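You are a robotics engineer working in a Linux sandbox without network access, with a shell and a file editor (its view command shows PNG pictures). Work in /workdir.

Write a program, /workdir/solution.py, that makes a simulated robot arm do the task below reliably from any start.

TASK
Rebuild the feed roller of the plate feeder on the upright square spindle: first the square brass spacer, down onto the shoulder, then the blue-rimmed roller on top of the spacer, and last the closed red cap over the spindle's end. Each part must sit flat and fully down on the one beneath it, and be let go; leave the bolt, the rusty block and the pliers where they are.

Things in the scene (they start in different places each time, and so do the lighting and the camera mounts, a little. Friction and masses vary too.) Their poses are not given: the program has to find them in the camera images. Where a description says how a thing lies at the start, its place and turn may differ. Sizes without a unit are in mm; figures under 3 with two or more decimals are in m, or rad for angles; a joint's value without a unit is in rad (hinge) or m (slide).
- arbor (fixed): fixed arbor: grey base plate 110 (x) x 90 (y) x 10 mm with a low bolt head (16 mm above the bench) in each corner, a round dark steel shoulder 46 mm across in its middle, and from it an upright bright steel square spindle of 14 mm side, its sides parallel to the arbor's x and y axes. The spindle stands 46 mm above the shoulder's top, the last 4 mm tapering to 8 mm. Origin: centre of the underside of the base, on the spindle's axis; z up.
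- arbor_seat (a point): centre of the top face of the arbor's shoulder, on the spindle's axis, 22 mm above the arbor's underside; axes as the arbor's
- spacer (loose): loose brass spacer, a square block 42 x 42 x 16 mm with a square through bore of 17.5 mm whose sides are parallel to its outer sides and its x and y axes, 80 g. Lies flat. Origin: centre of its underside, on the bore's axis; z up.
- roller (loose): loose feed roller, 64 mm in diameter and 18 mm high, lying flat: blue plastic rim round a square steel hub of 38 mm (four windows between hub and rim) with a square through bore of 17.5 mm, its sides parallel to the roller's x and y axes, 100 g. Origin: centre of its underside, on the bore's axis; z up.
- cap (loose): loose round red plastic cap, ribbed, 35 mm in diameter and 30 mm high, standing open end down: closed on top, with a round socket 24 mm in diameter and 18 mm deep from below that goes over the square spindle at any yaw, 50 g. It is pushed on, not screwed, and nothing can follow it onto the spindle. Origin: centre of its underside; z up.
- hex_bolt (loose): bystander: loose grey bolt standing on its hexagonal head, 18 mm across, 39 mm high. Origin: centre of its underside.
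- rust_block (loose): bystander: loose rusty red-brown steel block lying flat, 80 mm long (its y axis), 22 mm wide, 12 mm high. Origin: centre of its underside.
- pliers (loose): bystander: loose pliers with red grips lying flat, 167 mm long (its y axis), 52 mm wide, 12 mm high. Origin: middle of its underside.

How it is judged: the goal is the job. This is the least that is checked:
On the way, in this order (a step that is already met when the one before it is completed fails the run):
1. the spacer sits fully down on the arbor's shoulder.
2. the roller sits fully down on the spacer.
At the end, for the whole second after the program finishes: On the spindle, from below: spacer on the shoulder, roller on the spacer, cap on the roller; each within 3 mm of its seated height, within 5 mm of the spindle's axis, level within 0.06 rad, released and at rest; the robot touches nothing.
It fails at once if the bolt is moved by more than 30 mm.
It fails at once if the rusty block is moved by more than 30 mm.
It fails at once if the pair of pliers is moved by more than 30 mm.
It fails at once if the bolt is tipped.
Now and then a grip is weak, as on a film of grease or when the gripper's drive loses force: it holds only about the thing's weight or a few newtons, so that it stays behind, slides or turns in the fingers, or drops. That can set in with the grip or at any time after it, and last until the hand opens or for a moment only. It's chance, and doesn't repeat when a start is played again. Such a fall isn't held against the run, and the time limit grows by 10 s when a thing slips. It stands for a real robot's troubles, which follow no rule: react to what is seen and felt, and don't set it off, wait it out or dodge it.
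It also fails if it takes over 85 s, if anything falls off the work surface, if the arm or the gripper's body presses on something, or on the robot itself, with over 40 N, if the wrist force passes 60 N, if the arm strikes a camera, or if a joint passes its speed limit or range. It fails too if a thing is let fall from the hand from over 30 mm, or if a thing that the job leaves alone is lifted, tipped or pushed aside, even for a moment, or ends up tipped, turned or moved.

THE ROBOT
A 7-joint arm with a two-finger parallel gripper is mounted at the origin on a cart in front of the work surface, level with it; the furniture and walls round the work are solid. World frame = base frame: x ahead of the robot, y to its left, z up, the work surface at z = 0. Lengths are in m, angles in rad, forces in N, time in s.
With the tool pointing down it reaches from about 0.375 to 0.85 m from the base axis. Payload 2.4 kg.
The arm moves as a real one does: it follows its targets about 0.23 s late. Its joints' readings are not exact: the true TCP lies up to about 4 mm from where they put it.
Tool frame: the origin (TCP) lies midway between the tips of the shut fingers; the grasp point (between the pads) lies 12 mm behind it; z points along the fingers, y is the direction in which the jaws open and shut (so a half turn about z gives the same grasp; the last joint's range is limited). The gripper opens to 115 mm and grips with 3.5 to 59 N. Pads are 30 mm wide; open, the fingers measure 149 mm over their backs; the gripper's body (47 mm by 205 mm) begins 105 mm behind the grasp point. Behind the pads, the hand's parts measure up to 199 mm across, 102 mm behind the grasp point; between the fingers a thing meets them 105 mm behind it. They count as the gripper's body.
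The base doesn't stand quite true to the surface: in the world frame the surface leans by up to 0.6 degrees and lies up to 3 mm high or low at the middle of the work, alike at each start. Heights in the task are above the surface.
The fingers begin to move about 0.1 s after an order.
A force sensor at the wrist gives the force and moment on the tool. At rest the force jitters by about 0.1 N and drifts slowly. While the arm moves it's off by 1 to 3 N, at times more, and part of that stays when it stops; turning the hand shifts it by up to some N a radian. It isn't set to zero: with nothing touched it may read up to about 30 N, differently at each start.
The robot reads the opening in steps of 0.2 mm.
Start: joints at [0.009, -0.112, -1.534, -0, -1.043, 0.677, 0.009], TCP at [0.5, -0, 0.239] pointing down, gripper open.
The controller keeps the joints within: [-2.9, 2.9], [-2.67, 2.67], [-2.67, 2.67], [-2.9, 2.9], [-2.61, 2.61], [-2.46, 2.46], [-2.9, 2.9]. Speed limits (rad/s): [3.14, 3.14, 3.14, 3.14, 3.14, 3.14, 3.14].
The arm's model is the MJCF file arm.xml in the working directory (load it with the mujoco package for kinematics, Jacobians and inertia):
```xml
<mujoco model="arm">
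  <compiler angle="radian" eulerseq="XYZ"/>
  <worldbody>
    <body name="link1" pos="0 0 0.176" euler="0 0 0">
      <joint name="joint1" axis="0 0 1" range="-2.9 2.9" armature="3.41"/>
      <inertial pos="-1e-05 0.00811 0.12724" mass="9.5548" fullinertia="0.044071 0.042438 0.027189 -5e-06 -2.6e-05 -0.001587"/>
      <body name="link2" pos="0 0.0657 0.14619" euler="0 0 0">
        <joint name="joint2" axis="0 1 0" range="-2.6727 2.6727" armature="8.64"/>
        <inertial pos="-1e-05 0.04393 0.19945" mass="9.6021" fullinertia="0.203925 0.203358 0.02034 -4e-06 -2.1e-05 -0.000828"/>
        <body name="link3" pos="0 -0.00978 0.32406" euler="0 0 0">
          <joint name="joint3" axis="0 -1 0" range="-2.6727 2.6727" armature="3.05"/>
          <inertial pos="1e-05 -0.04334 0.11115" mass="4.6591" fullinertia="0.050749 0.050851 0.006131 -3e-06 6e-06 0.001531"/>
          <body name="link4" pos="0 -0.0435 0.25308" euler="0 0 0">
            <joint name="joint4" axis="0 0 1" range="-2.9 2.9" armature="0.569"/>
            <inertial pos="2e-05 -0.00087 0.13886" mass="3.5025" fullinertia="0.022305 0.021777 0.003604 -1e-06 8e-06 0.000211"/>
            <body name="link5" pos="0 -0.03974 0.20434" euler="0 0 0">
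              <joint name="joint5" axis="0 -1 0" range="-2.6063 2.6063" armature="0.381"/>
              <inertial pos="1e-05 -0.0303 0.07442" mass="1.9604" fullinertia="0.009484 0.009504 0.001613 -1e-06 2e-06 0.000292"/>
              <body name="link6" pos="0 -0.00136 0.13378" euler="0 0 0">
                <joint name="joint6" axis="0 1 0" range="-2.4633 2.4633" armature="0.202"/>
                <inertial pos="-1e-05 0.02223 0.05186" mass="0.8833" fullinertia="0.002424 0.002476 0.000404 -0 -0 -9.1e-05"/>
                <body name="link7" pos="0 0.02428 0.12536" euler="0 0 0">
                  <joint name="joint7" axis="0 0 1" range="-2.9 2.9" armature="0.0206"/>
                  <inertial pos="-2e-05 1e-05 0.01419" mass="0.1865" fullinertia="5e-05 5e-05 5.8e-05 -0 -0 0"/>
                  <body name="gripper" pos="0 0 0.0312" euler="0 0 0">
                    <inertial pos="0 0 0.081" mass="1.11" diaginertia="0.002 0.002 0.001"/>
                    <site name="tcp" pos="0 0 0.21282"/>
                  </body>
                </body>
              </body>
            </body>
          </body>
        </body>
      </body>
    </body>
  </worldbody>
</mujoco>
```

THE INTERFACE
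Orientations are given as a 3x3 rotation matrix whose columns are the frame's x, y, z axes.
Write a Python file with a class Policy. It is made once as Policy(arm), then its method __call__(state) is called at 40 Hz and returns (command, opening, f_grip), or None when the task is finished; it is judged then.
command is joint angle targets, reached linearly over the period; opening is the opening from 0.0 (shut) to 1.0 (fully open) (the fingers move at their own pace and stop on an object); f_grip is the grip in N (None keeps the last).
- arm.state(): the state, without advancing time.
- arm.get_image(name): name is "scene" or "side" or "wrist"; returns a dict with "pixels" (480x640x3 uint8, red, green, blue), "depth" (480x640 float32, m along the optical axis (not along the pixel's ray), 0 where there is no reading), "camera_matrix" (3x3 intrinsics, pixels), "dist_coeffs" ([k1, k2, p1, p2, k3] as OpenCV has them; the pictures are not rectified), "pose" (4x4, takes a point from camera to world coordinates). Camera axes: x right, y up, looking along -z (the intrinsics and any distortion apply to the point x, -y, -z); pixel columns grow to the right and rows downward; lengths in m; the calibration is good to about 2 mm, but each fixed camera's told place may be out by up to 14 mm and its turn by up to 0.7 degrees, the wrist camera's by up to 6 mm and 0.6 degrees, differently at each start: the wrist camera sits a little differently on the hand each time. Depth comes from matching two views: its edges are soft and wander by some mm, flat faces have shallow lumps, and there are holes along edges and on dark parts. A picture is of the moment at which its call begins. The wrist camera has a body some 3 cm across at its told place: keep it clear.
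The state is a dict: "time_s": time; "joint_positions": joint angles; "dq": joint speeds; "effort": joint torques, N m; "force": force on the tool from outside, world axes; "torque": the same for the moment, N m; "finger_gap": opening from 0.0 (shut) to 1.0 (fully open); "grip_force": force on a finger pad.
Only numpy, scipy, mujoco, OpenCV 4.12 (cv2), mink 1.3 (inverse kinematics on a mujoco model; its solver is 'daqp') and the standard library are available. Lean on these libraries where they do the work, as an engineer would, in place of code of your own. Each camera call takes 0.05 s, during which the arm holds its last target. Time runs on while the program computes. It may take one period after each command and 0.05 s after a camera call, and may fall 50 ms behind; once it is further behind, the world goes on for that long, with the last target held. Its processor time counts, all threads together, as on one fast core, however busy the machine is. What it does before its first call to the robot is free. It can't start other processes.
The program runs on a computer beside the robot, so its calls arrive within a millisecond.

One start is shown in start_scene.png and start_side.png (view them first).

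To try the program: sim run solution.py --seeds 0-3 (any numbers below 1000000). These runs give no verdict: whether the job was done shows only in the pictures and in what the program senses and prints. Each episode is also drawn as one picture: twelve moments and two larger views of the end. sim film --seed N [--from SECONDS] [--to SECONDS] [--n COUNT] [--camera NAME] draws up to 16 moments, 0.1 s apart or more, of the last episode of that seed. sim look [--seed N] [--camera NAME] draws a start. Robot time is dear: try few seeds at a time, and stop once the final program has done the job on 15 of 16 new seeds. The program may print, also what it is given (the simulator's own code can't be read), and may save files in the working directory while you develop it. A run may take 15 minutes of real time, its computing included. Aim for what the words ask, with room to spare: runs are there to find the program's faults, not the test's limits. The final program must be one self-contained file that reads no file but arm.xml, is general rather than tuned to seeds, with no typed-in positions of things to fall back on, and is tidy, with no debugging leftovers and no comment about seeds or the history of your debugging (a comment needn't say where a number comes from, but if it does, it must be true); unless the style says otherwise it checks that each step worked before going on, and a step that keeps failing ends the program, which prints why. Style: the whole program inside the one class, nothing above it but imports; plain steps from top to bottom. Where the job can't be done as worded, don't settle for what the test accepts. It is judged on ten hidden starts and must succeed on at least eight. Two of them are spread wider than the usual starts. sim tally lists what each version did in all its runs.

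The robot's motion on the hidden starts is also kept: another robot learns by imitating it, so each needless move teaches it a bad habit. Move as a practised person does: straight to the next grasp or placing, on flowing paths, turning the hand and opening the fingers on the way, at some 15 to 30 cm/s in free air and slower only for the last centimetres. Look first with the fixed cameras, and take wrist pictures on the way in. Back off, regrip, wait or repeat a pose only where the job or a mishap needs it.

View /workdir/start_scene.png

View /workdir/start_side.png

```bash
cd /workdir; ls -la; sim --help; sim run --help; sim look --help; sim film --help; nproc; python -V
```

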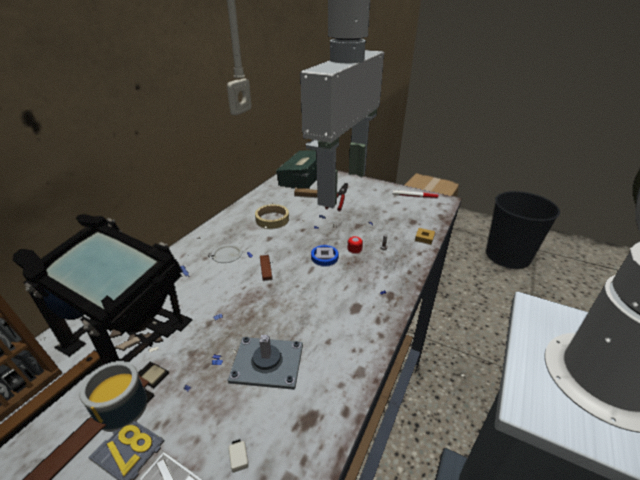

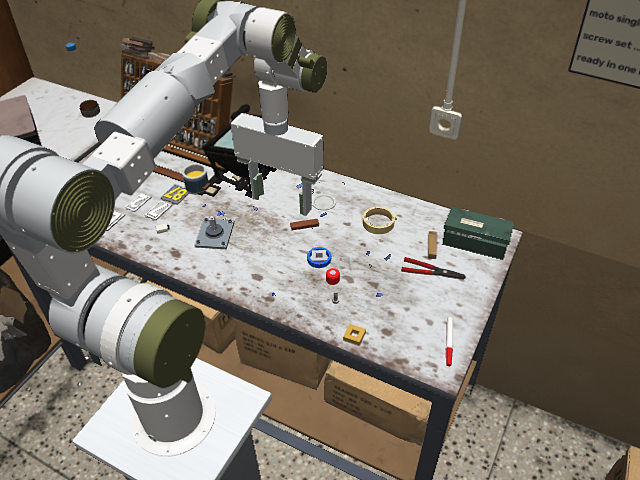

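```text
total 984
drwxr-xr-x  3 agent agent   4096 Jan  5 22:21 .
drwxr-xr-x 23 root  root    4096 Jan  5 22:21 ..
-rw-r--r--  1 agent agent   2429 Jan  1  1970 arm.xml
drwxr-xr-x  2 agent agent   4096 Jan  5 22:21 pics
-rw-r--r--  1 agent agent 492906 Jan  1  1970 start_scene.png
-rw-r--r--  1 agent agent 491567 Jan  1  1970 start_side.png
usage: sim [-h] {run,look,film,tally} ...

positional arguments:
  {run,look,film,tally}

options:
  -h, --help            show this help message and exit
usage: sim run [-h] [--seeds SEEDS] [--film] program

positional arguments:
  program

options:
  -h, --help     show this help message and exit
  --seeds SEEDS
  --film
usage: sim look [-h] [--seed SEED] [--camera CAMERA]

options:
  -h, --help       show this help message and exit
  --seed SEED
  --camera CAMERA
usage: sim film [-h] [--seed SEED] [--from START] [--to STOP] [--n N]
                [--camera CAMERA]

options:
  -h, --help       show this help message and exit
  --seed SEED
  --from START
  --to STOP
  --n N
  --camera CAMERA
4
Python 3.13.15
```

```bash
cd /workdir; for s in 1 2 3 4 5 6; do sim look --seed $s --camera side; done; sim look --seed 1 --camera wrist; sim look --seed 1; ls pics; sim tally; python -c "import matplotlib; print('mpl')"; pip list 2>/dev/null
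```

```text
picture: /workdir/pics/look_1.png
picture: /workdir/pics/look_2.png
picture: /workdir/pics/look_3.png
picture: /workdir/pics/look_4.png
picture: /workdir/pics/look_5.png
picture: /workdir/pics/look_6.png
picture: /workdir/pics/look_7.png
picture: /workdir/pics/look_8.png
look_1.png
look_2.png
look_3.png
look_4.png
look_5.png
look_6.png
look_7.png
look_8.png
no runs yet
Traceback (most recent call last):
  File "<string>", line 1, in <module>
    import matplotlib; print('mpl')
    ^^^^^^^^^^^^^^^^^
ModuleNotFoundError: No module named 'matplotlib'
```

```bash
cd /workdir; python -c "
import cv2,numpy as np
I=[cv2.imread(f'pics/look_{i}.png') for i in range(1,9)]
print([i.shape for i in I])
cv2.imwrite('pics/m.png',np.vstack([np.hstack(I[:3]),np.hstack(I[3:6])]))
cv2.imwrite('pics/m2.png',np.hstack(I[6:]))
"
```

View /workdir/pics/m.png

View /workdir/pics/m2.png

```text
[(480, 640, 3), (480, 640, 3), (480, 640, 3), (480, 640, 3), (480, 640, 3), (480, 640, 3), (480, 640, 3), (480, 640, 3)]
```

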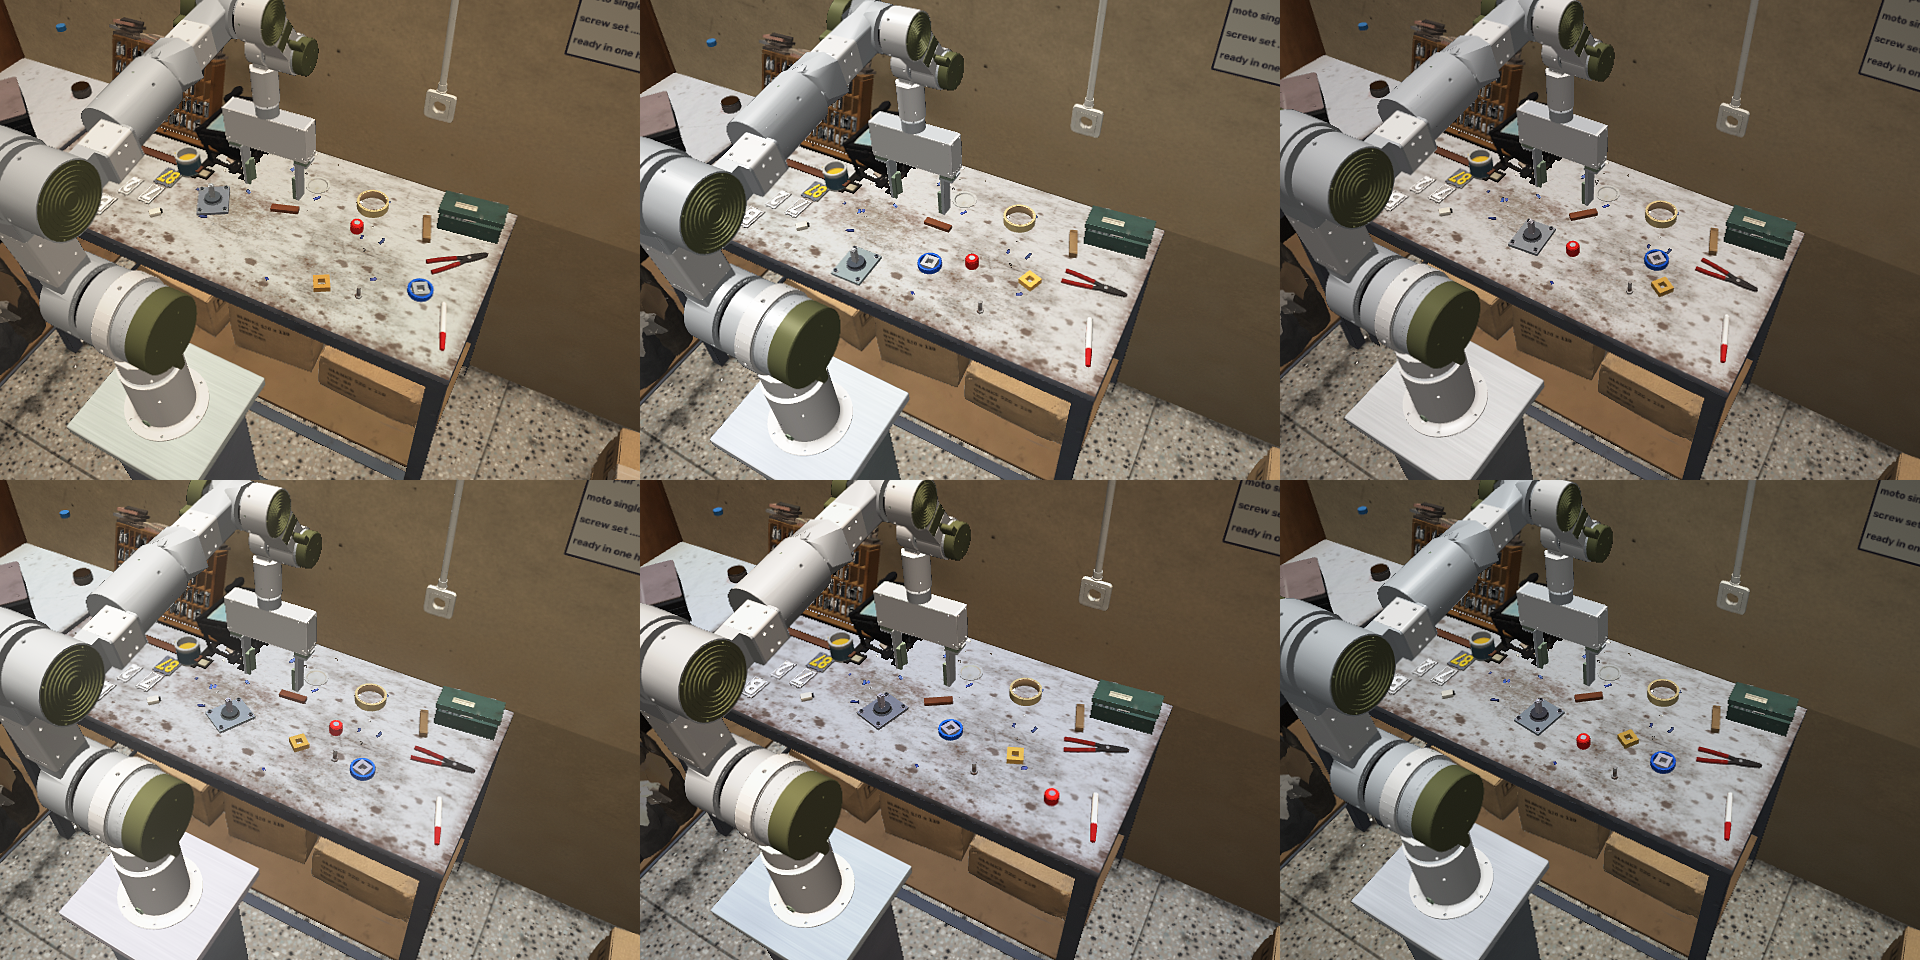

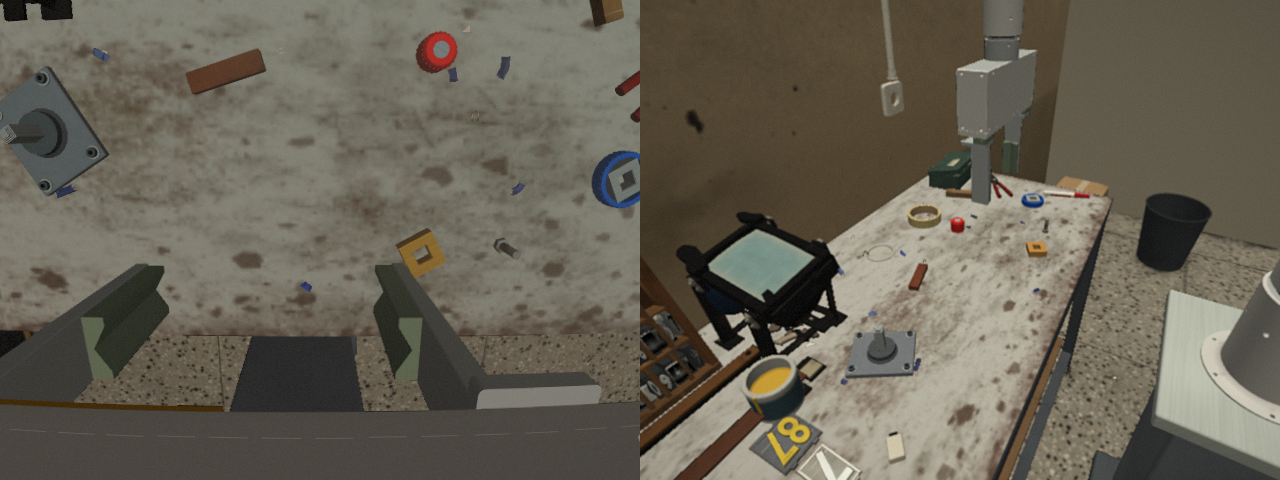

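```bash
cd /workdir; mkdir -p data; cat > probe0.py <<'E'
import numpy as np, pickle, os, time
class Policy:
    def __init__(s, arm):
        s.arm=arm
    def __call__(s, st):
        d={n:s.arm.get_image(n) for n in ('scene','side','wrist')}
        d['state']=st
        tag='%.6f'%d['side']['pose'][0,3]
        pickle.dump(d,open(f'data/start_{tag}.pkl','wb'))
        np.set_printoptions(precision=4,suppress=True)
        print(tag, st)
        for n in ('scene','side','wrist'):
            print(n,d[n]['camera_matrix'].ravel(),d[n]['dist_coeffs'],'\n',d[n]['pose'])
        return None
E
sim run probe0.py --seeds 0-3; ls data pics
```

```text
seed 0: ran (1.45 s)
  peaks (forces smoothed over 0.04 s; joint_speed as a share of its limit): {'wrist_N': 1.14, 'joint_speed': 0.01}
  printed:
    -0.419450 {'time_s': 0.0, 'joint_positions': array([ 0.0088, -0.1067, -1.5443,  0.0014, -1.0454,  0.6768,  0.0088]), 'dq': array([-0.0062,  0.0188, -0.0291,  0.0035, -0.0083,  0.0102,  0.0004]), 'effort': array([ -0.1843, -33.5024,  39.0675,  -1.806 ,   2.741 ,   0.0912,
             0.0567]), 'force': array([  9.0295,  17.5455, -29.401 ]), 'torque': array([ 0.8755, -0.401 ,  0.0273]), 'grip_force': 0.0, 'finger_gap': 1.0008064516129032}
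    scene [373.5331   0.     321.4658   0.     373.5331 238.273    0.       0.
       1.    ] [0.0116 0.     0.     0.     0.    ] 
     [[-0.9051  0.2266 -0.3598  0.2402]
     [-0.4249 -0.5149  0.7445  0.5499]
     [-0.0165  0.8268  0.5623  0.5346]
     [ 0.      0.      0.      1.    ]]
    side [608.8593   0.     324.3992   0.     608.8593 235.4781   0.       0.
       1.    ] [-0.0766  0.      0.      0.      0.    ] 
     [[ 0.4503  0.6451 -0.6173 -0.4194]
     [-0.8925  0.3047 -0.3326 -0.6156]
     [-0.0264  0.7007  0.7129  1.1749]
     [ 0.      0.      0.      1.    ]]
    wrist [374.349    0.     317.5317   0.     374.349  233.4411   0.       0.
       1.    ] [-0.0625  0.      0.      0.      0.    ] 
     [[-0.0003  0.9625  0.2714  0.5753]
     [-1.     -0.     -0.001  -0.0223]
     [-0.001  -0.2714  0.9625  0.4213]
     [ 0.      0.      0.      1.    ]]
seed 1: ran (1.45 s)
  peaks (forces smoothed over 0.04 s; joint_speed as a share of its limit): {'wrist_N': 1.14, 'joint_speed': 0.01}
  printed:
    -0.401529 {'time_s': 0.0, 'joint_positions': array([ 0.0088, -0.1067, -1.5443,  0.0014, -1.0454,  0.6768,  0.0088]), 'dq': array([-0.0057,  0.02  , -0.0228,  0.0064, -0.0079,  0.0076,  0.0014]), 'effort': array([ -0.176 , -33.441 ,  39.097 ,  -1.7329,   2.7956,   0.1148,
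             0.0557]), 'force': array([  2.6656, -16.5906,  -7.5778]), 'torque': array([-0.1108, -0.1449,  0.2585]), 'grip_force': 0.0, 'finger_gap': 1.0008064516129032}
    scene [373.5331   0.     321.4658   0.     373.5331 238.273    0.       0.
       1.    ] [0.0116 0.     0.     0.     0.    ] 
     [[-0.8793  0.2667 -0.3946  0.2598]
     [-0.4763 -0.4988  0.7241  0.5706]
     [-0.0037  0.8246  0.5657  0.5295]
     [ 0.      0.      0.      1.    ]]
    side [608.8593   0.     324.3992   0.     608.8593 235.4781   0.       0.
       1.    ] [-0.0766  0.      0.      0.      0.    ] 
     [[ 0.4514  0.6553 -0.6057 -0.4015]
     [-0.8923  0.3233 -0.3152 -0.6115]
     [-0.0107  0.6827  0.7306  1.199 ]
     [ 0.      0.      0.      1.    ]]
    wrist [374.349    0.     317.5317   0.     374.349  233.4411   0.       0.
       1.    ] [-0.0625  0.      0.      0.      0.    ] 
     [[-0.0003  0.9625  0.2714  0.5753]
     [-1.     -0.     -0.001  -0.0223]
     [-0.001  -0.2714  0.9625  0.4213]
     [ 0.      0.      0.      1.    ]]
seed 2: ran (1.45 s)
  peaks (forces smoothed over 0.04 s; joint_speed as a share of its limit): {'wrist_N': 1.14, 'joint_speed': 0.01}
  printed:
    -0.394254 {'time_s': 0.0, 'joint_positions': array([ 0.0088, -0.1067, -1.5443,  0.0014, -1.0454,  0.6768,  0.0088]), 'dq': array([-0.0007,  0.0214, -0.0244,  0.0011, -0.0083,  0.0059,  0.0004]), 'effort': array([ -0.1854, -33.4974,  39.0053,  -1.8067,   2.7578,   0.0954,
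            -0.0097]), 'force': array([ -0.6734,  -6.434 , -25.1949]), 'torque': array([-0.3339,  0.0367, -0.002 ]), 'grip_force': 0.0, 'finger_gap': 1.0008064516129032}
    scene [373.5331   0.     321.4658   0.     373.5331 238.273    0.       0.
       1.    ] [0.0116 0.     0.     0.     0.    ] 
     [[-0.8866  0.2659 -0.3786  0.233 ]
     [-0.4626 -0.5051  0.7286  0.5561]
     [ 0.0025  0.8211  0.5708  0.5353]
     [ 0.      0.      0.      1.    ]]
    side [608.8593   0.     324.3992   0.     608.8593 235.4781   0.       0.
       1.    ] [-0.0766  0.      0.      0.      0.    ] 
     [[ 0.4714  0.6265 -0.6207 -0.3943]
     [-0.8817  0.3177 -0.3489 -0.6116]
     [-0.0214  0.7118  0.7021  1.1955]
     [ 0.      0.      0.      1.    ]]
    wrist [374.349    0.     317.5317   0.     374.349  233.4411   0.       0.
       1.    ] [-0.0625  0.      0.      0.      0.    ] 
     [[-0.0003  0.9625  0.2714  0.5753]
     [-1.     -0.     -0.001  -0.0223]
     [-0.001  -0.2714  0.9625  0.4213]
     [ 0.      0.      0.      1.    ]]
seed 3: ran (1.45 s)
  peaks (forces smoothed over 0.04 s; joint_speed as a share of its limit): {'wrist_N': 1.14, 'joint_speed': 0.01}
  printed:
    -0.419925 {'time_s': 0.0, 'joint_positions': array([ 0.0088, -0.1067, -1.5443,  0.0014, -1.0454,  0.6768,  0.0088]), 'dq': array([-0.0025,  0.022 , -0.027 ,  0.0019, -0.0099,  0.0031, -0.0001]), 'effort': array([ -0.1231, -33.4712,  39.0373,  -1.8627,   2.7562,   0.131 ,
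             0.0685]), 'force': array([ 8.2402, -0.1068,  0.6257]), 'torque': array([-0.0032, -0.1029, -0.0176]), 'grip_force': 0.0, 'finger_gap': 1.0008064516129032}
    scene [373.5331   0.     321.4658   0.     373.5331 238.273    0.       0.
       1.    ] [0.0116 0.     0.     0.     0.    ] 
     [[-0.8789  0.2828 -0.384   0.2452]
     [-0.4765 -0.4844  0.7337  0.5695]
     [ 0.0215  0.8278  0.5605  0.5401]
     [ 0.      0.      0.      1.    ]]
    side [608.8593   0.     324.3992   0.     608.8593 235.4781   0.       0.
       1.    ] [-0.0766  0.      0.      0.      0.    ] 
     [[ 0.4924  0.6105 -0.6204 -0.4199]
     [-0.87    0.3666 -0.3297 -0.6105]
     [ 0.0262  0.7021  0.7116  1.1937]
     [ 0.      0.      0.      1.    ]]
    wrist [374.349    0.     317.5317   0.     374.349  233.4411   0.       0.
       1.    ] [-0.0625  0.      0.      0.      0.    ] 
     [[-0.0003  0.9625  0.2714  0.5753]
     [-1.     -0.     -0.001  -0.0223]
     [-0.001  -0.2714  0.9625  0.4213]
     [ 0.      0.      0.      1.    ]]
4 run
data:
start_-0.394254.pkl
start_-0.401529.pkl
start_-0.419450.pkl
start_-0.419925.pkl

pics:
look_1.png
look_2.png
look_3.png
look_4.png
look_5.png
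look_6.png
look_7.png
look_8.png
m.png
m2.png
```

```bash
cd /workdir; cat > util.py <<'E'
import numpy as np, cv2, pickle, glob, mujoco
np.set_printoptions(precision=4,suppress=True,linewidth=160)
M=mujoco.MjModel.from_xml_path('arm.xml'); D=mujoco.MjData(M)
def fk(q):
    D.qpos[:]=q; mujoco.mj_kinematics(M,D); T=np.eye(4); T[:3,:3]=D.site_xmat[0].reshape(3,3); T[:3,3]=D.site_xpos[0]; return T
def rays(im):
    u,v=np.meshgrid(np.arange(640.),np.arange(480.))
    p=cv2.undistortPoints(np.stack([u,v],-1).reshape(-1,1,2),im['camera_matrix'],np.array(im['dist_coeffs'])).reshape(480,640,2)
    return np.dstack([p[...,0],-p[...,1],-np.ones((480,640))])
def cloud(im,T=None):
    T=im['pose'] if T is None else T
    return (rays(im)*im['depth'][...,None])@T[:3,:3].T+T[:3,3]
def cm(z,lo,hi,valid=None):
    c=cv2.applyColorMap(np.clip((z-lo)/(hi-lo)*255,0,255).astype(np.uint8),cv2.COLORMAP_TURBO)
    if valid is not None: c[~valid]=0
    return c
E
python -c "
from util import *
d=pickle.load(open('data/start_-0.419450.pkl','rb'))
r=[]
for n in ('scene','side','wrist'):
    P=cloud(d[n]); r.append(np.vstack([d[n]['pixels'][...,::-1],cm(P[...,2],-.02,.07,d[n]['depth']>0)]))
cv2.imwrite('pics/m.png',np.hstack(r))
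T=fk(d['state']['joint_positions']);print(T); print(np.linalg.inv(T)@d['wrist']['pose'])
for f in glob.glob('data/start*'):
  d=pickle.load(open(f,'rb'))
  for n in ('scene','side','wrist'):
    P=cloud(d[n])[d[n]['depth']>0]
    P=P[(abs(P[:,2])<.03)&(P[:,0]>.38)&(P[:,0]<.75)&(abs(P[:,1])<.35)]
    k=np.ones(len(P),bool);A=np.c_[P[:,0]-.55,P[:,1],np.ones(len(P))]
    for i in range(6):
        c=np.linalg.lstsq(A[k],P[k,2],rcond=None)[0]; e=P[:,2]-A@c; k=abs(e)<2.5*e[k].std()
    print(n,c,e[k].std(),len(P))
"
```

View /workdir/pics/m.png

```text
[[-0.9998 -0.0002 -0.0181  0.4941]
 [-0.0002  1.      0.0013  0.0006]
 [ 0.0181  0.0013 -0.9998  0.23  ]
 [ 0.      0.      0.      1.    ]]
[[ 0.0005 -0.9672 -0.2539 -0.0777]
 [-1.     -0.0005  0.0001 -0.0227]
 [-0.0003  0.2539 -0.9672 -0.1928]
 [ 0.      0.      0.      1.    ]]
scene [-0.0107  0.0129  0.003 ] 0.0016978223942617527 41842
side [-0.01    0.0081 -0.0141] 0.005235990631072142 24550
wrist [-0.0075  0.0192  0.0063] 0.0008515740657063342 172440
scene [ 0.0002 -0.0013  0.0017] 0.0017921957344437045 40000
side [ 0.0015 -0.0111 -0.0008] 0.004812929058142013 24803
wrist [-0.0084  0.0154  0.0051] 0.0008461341852510337 171291
scene [-0.0015  0.0103 -0.0073] 0.0016634366740144603 40170
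side [-0.0092 -0.0026 -0.0043] 0.004561062327912374 24829
wrist [-0.008   0.0131  0.0029] 0.0008503758375398077 171300
scene [-0.0041  0.0141 -0.0106] 0.0016568310554316349 39835
side [0.0074 0.0087 0.0133] 0.004393734595601618 25279
wrist [-0.0051  0.006   0.004 ] 0.0008441874098770646 172745
```

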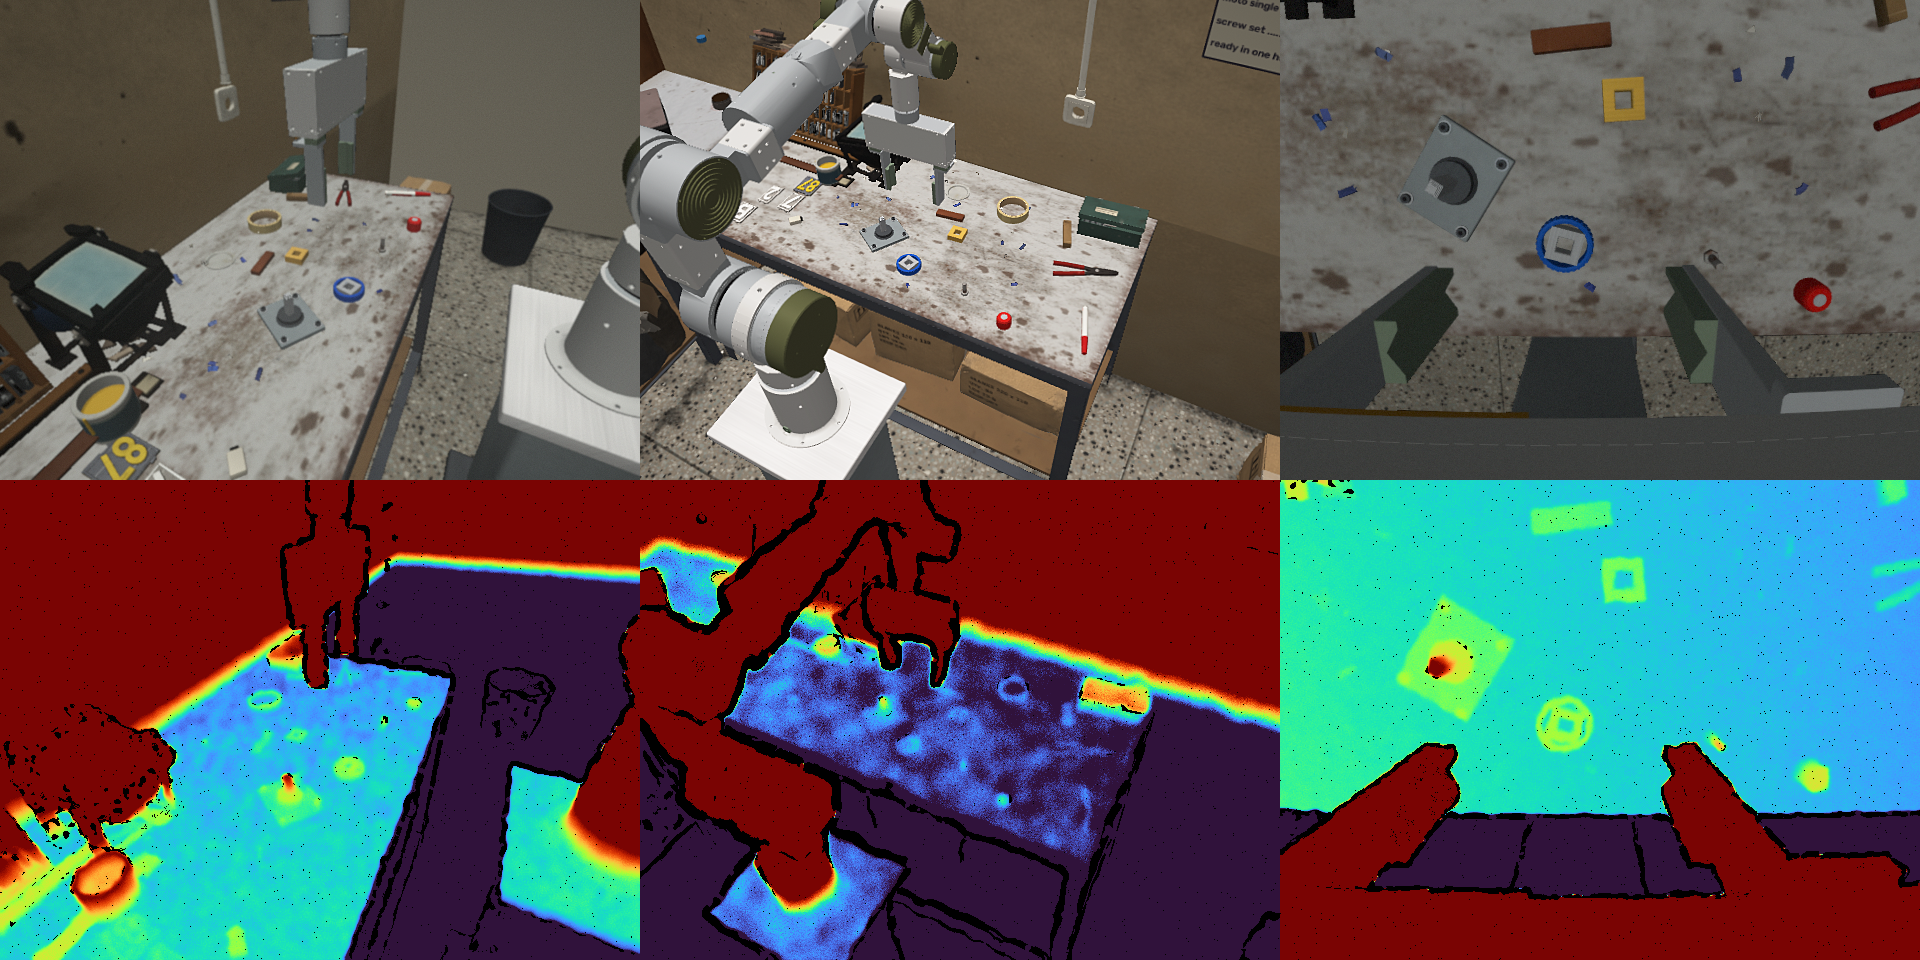

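```bash
cd /workdir; python -c "
from util import *
d=pickle.load(open('data/start_-0.419450.pkl','rb'))
P=cloud(d['wrist'])
for n,(u,v) in dict(sp=(330,99),sp2=(358,99),ro=(285,233),ro2=(285,256),cap=(538,298),arb=(154,188),fl=(150,280),fr=(410,280)).items(): print(n,P[v,u])
cv2.imwrite('pics/m.png',cv2.resize(d['wrist']['pixels'][...,::-1],None,fx=2.5,fy=2.5,interpolation=cv2.INTER_CUBIC))
"
```

View /workdir/pics/m.png

```text
sp [ 0.6043 -0.0345  0.0214]
sp2 [ 0.6044 -0.063   0.0212]
ro [0.4644 0.0138 0.0263]
ro2 [0.4372 0.0146 0.0249]
cap [ 0.3871 -0.2791  0.0315]
arb [0.5224 0.1312 0.0771]
fl [0.5044 0.0598 0.2539]
fr [ 0.5047 -0.0668  0.2541]
```

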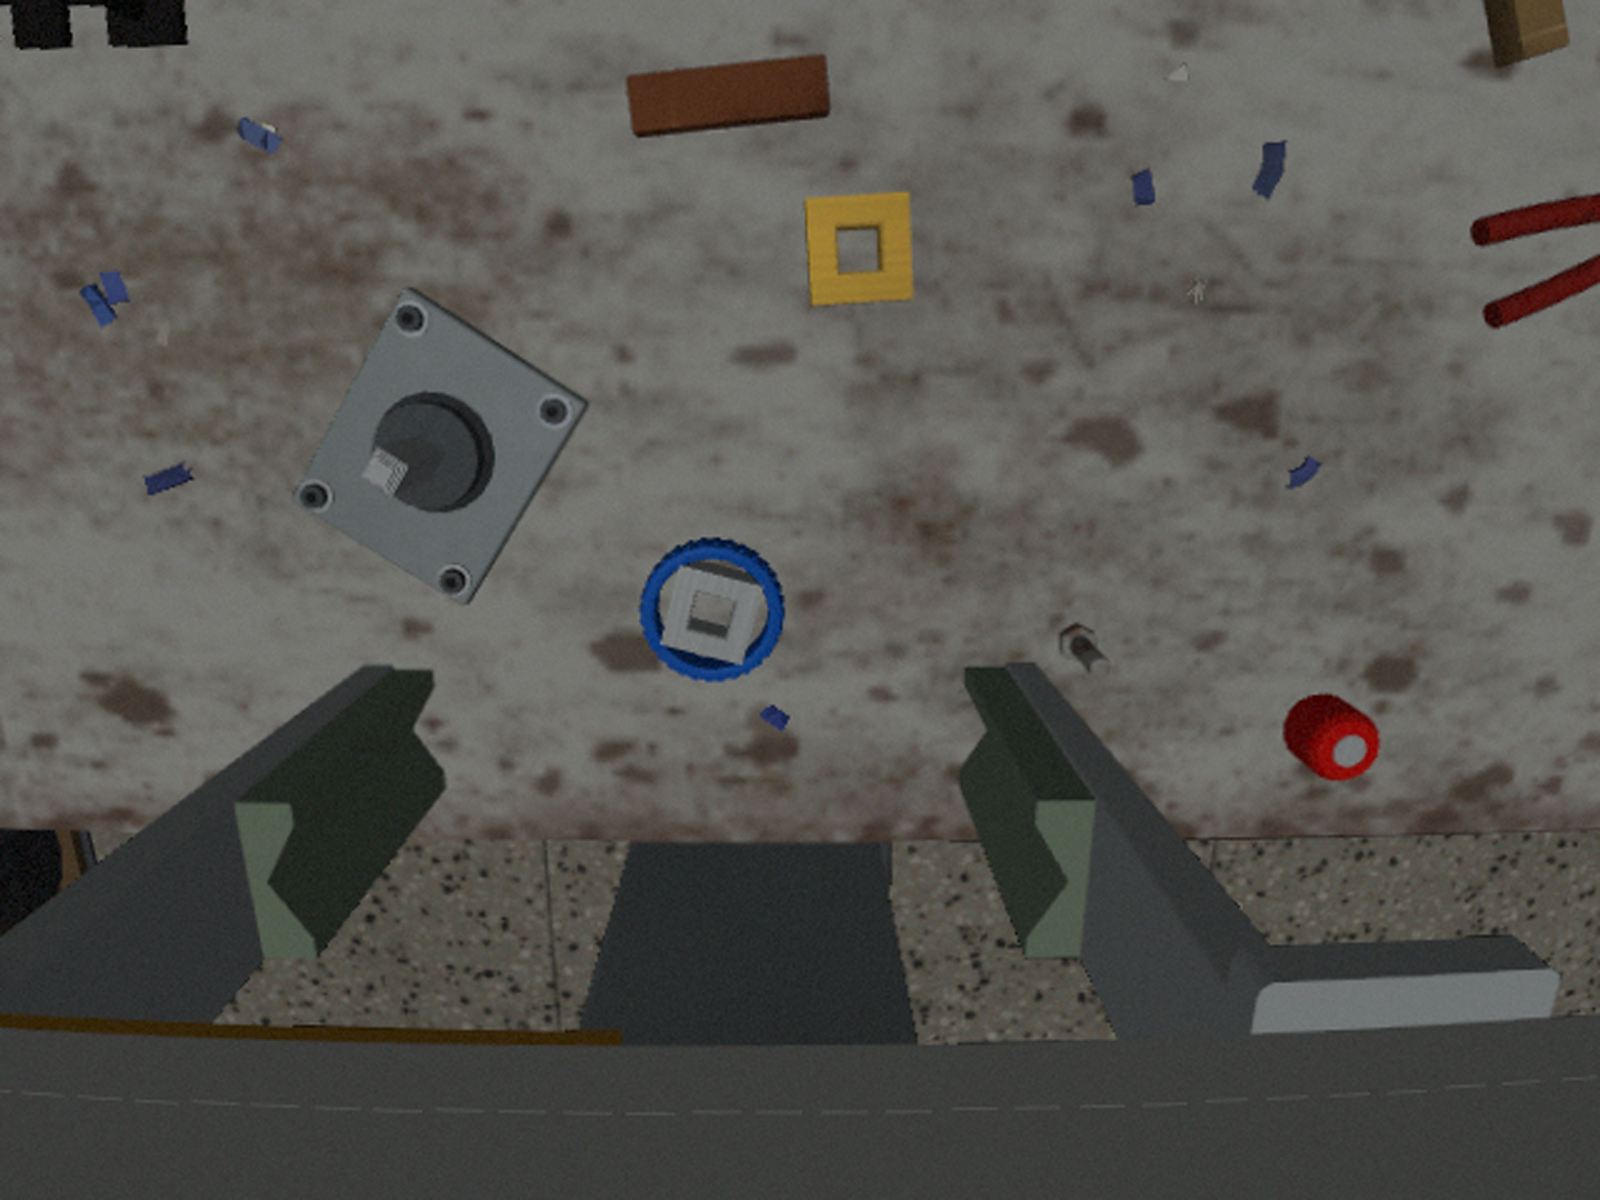

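```bash
cd /workdir; cat > probe1.py <<'E'
import numpy as np, pickle, mujoco, mink
class Policy:
    def __init__(s, arm):
        s.arm=arm; s.m=mujoco.MjModel.from_xml_path('arm.xml'); s.c=mink.Configuration(s.m)
        s.task=mink.FrameTask('tcp','site',1.0,0.5,lm_damping=1e-4); s.post=mink.PostureTask(s.m,1e-3)
        s.log=[];s.ims=[];s.g=s.run();s.open=1.;s.f=30.
    def __call__(s,st):
        s.st=st
        r=next(s.g,None)
        if r is None: pickle.dump((s.log,s.ims),open('data/probe1.pkl','wb'))
        else: s.log.append((st,r[0],r[1],s.p.copy()))
        return r
    def cmd(s):
        c,n=np.cos(s.p[3]),np.sin(s.p[3]); R=np.array([[c,-n,0],[n,c,0],[0,0,1]])@np.diag([-1.,1,-1])
        s.task.set_target(mink.SE3.from_rotation_and_translation(mink.SO3.from_matrix(R),s.p[:3]))
        for i in range(2): s.c.integrate_inplace(mink.solve_ik(s.c,[s.task,s.post],1.,'daqp',1e-6),1.)
        return s.c.q.copy(),s.open,s.f
    def go(s,g,T,guard=None,snap=()):
        a=s.p.copy();g=np.array(g);n=int(T*40);f0=s.st['force'].copy()
        for i in range(1,n+1):
            u=i/n; s.p=a+(g-a)*(u if guard else u**3*(10-15*u+6*u*u))
            if guard and s.st['force'][2]-f0[2]>guard: print('contact',s.st['time_s'],s.p); return
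            if i in snap: s.snap('moving')
            yield s.cmd()
    def wait(s,T):
        for i in range(int(T*40)): yield s.cmd()
    def snap(s,n):
        st=s.arm.state(); s.ims.append((n,st,s.arm.get_image('wrist')))
    def run(s):
        q0=np.array([0.009, -0.112, -1.534, -0, -1.043, 0.677, 0.009]); s.c.update(q0); s.post.set_target(q0)
        s.p=np.array([.5,0,.239,0]); s.snap('start')
        yield from s.wait(.8); s.snap('start2')
        for nm,x,y,yaw,op,ayaw in (('sp',.604,-.049,.04,.65,-.56),('ro',.451,.014,-.23,.85,-.56),('cap',.388,-.277,0,.6,-.3)):
            s.open=op
            yield from s.go([x,y,.11,yaw],1.5,snap=(30,)); yield from s.wait(.3); s.snap(nm+'_above')
            yield from s.go([x,y,.012,yaw],1.0,snap=(28,)); yield from s.wait(.6); s.snap(nm+'_at')
            s.open=0; yield from s.wait(.9); s.snap(nm+'_grip')
            yield from s.go([x,y,.11,yaw],.9); s.snap(nm+'_lift')
            yield from s.go([.522,.131,.095,ayaw],1.6,snap=(45,)); yield from s.wait(.6); s.snap(nm+'_over')
            yield from s.go([.522,.131,.02,ayaw],4,guard=5); yield from s.wait(.5); s.snap(nm+'_down')
            s.open=op; yield from s.wait(.7)
            yield from s.go([.522,.131,.12,ayaw],.9); s.snap(nm+'_left')
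E
sim run probe1.py --seeds 0; ls pics
```

```text
seed 0: stopped at 34.40 s: the program stopped with an error, or used up its computing time (34.4 s)
  peaks (forces smoothed over 0.04 s; joint_speed as a share of its limit): {'wrist_N': 19.87, 'joint_speed': 0.51}
  printed:
    Traceback (most recent call last):
      File "/workdir/probe1.py", line 10, in __call__
        if r is None: pickle.dump((s.log,s.ims),open('data/probe1.pkl','wb'))
                      ~~~~~~~~~~~^^^^^^^^^^^^^^^^^^^^^^^^^^^^^^^^^^^^^^^^^^^^
    OSError: [Errno 27] File too large
    contact 9.7 [ 0.522       0.131       0.07578125 -0.56      ]
    contact 20.95 [ 0.522       0.131       0.07109375 -0.56      ]
    contact 32.2 [ 0.522       0.131       0.07109375 -0.3       ]
seed 0 drawn, picture: /workdir/pics/film_5_0.png
1 run
film_5_0.png
look_1.png
look_2.png
look_3.png
look_4.png
look_5.png
look_6.png
look_7.png
look_8.png
m.png
m2.png
```

View /workdir/pics/film_5_0.png

```bash
cd /workdir; ls -la data; cat > rec.py <<'E'
import pickle
u=pickle._Unpickler(open('data/probe1.pkl','rb'))
try: u.load()
except Exception as e: print(repr(e))
lists=[v for v in u.memo.values() if isinstance(v,list)]
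log=max(lists,key=len)
ims=[v for v in u.memo.values() if isinstance(v,tuple) and len(v)==3 and isinstance(v[0],str) and isinstance(v[2],dict)]
print(len(log),[i[0] for i in ims])
pickle.dump((log,ims),open('data/p1.pkl','wb'))
E
python rec.py
```

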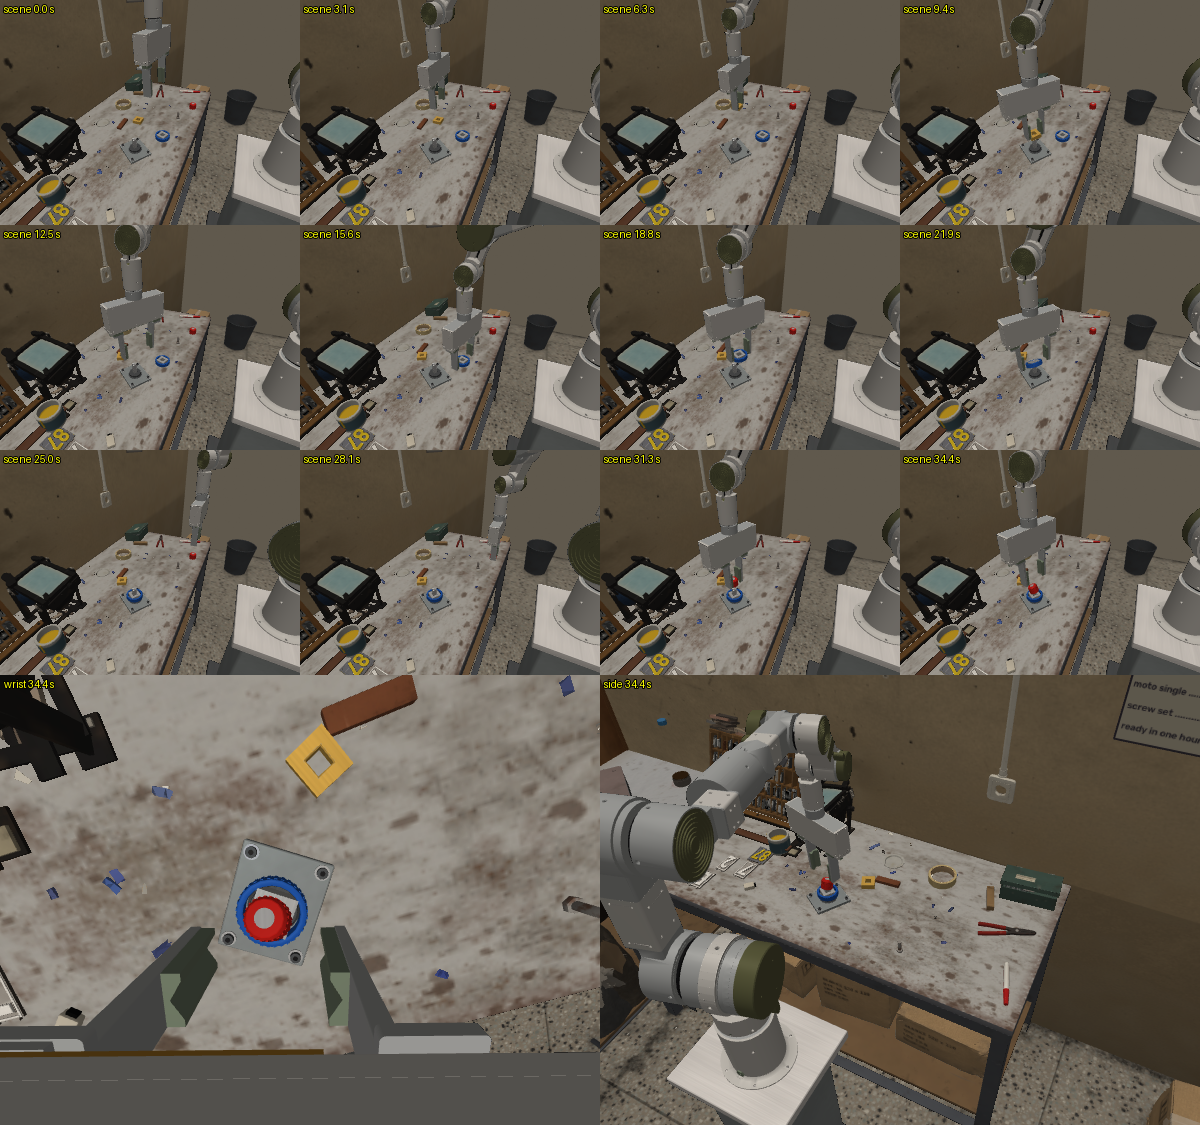

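```text
total 90760
drwxr-xr-x 2 agent agent     4096 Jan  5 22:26 .
drwxr-xr-x 4 agent agent     4096 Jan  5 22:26 ..
-rw-r--r-- 1 agent agent 67108864 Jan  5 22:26 probe1.pkl
-rw-r--r-- 1 agent agent  6453274 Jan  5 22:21 start_-0.394254.pkl
-rw-r--r-- 1 agent agent  6453274 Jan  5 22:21 start_-0.401529.pkl
-rw-r--r-- 1 agent agent  6453274 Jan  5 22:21 start_-0.419450.pkl
-rw-r--r-- 1 agent agent  6453274 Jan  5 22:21 start_-0.419925.pkl
EOFError()
1312 ['start', 'start2', 'moving', 'sp_above', 'moving', 'sp_at', 'sp_grip', 'sp_lift', 'moving', 'sp_over', 'sp_down', 'sp_left', 'moving', 'ro_above', 'moving', 'ro_at', 'ro_grip', 'ro_lift', 'moving', 'ro_over', 'ro_down', 'ro_left', 'moving', 'cap_above', 'moving', 'cap_at', 'cap_grip', 'cap_lift', 'moving', 'cap_over']
```

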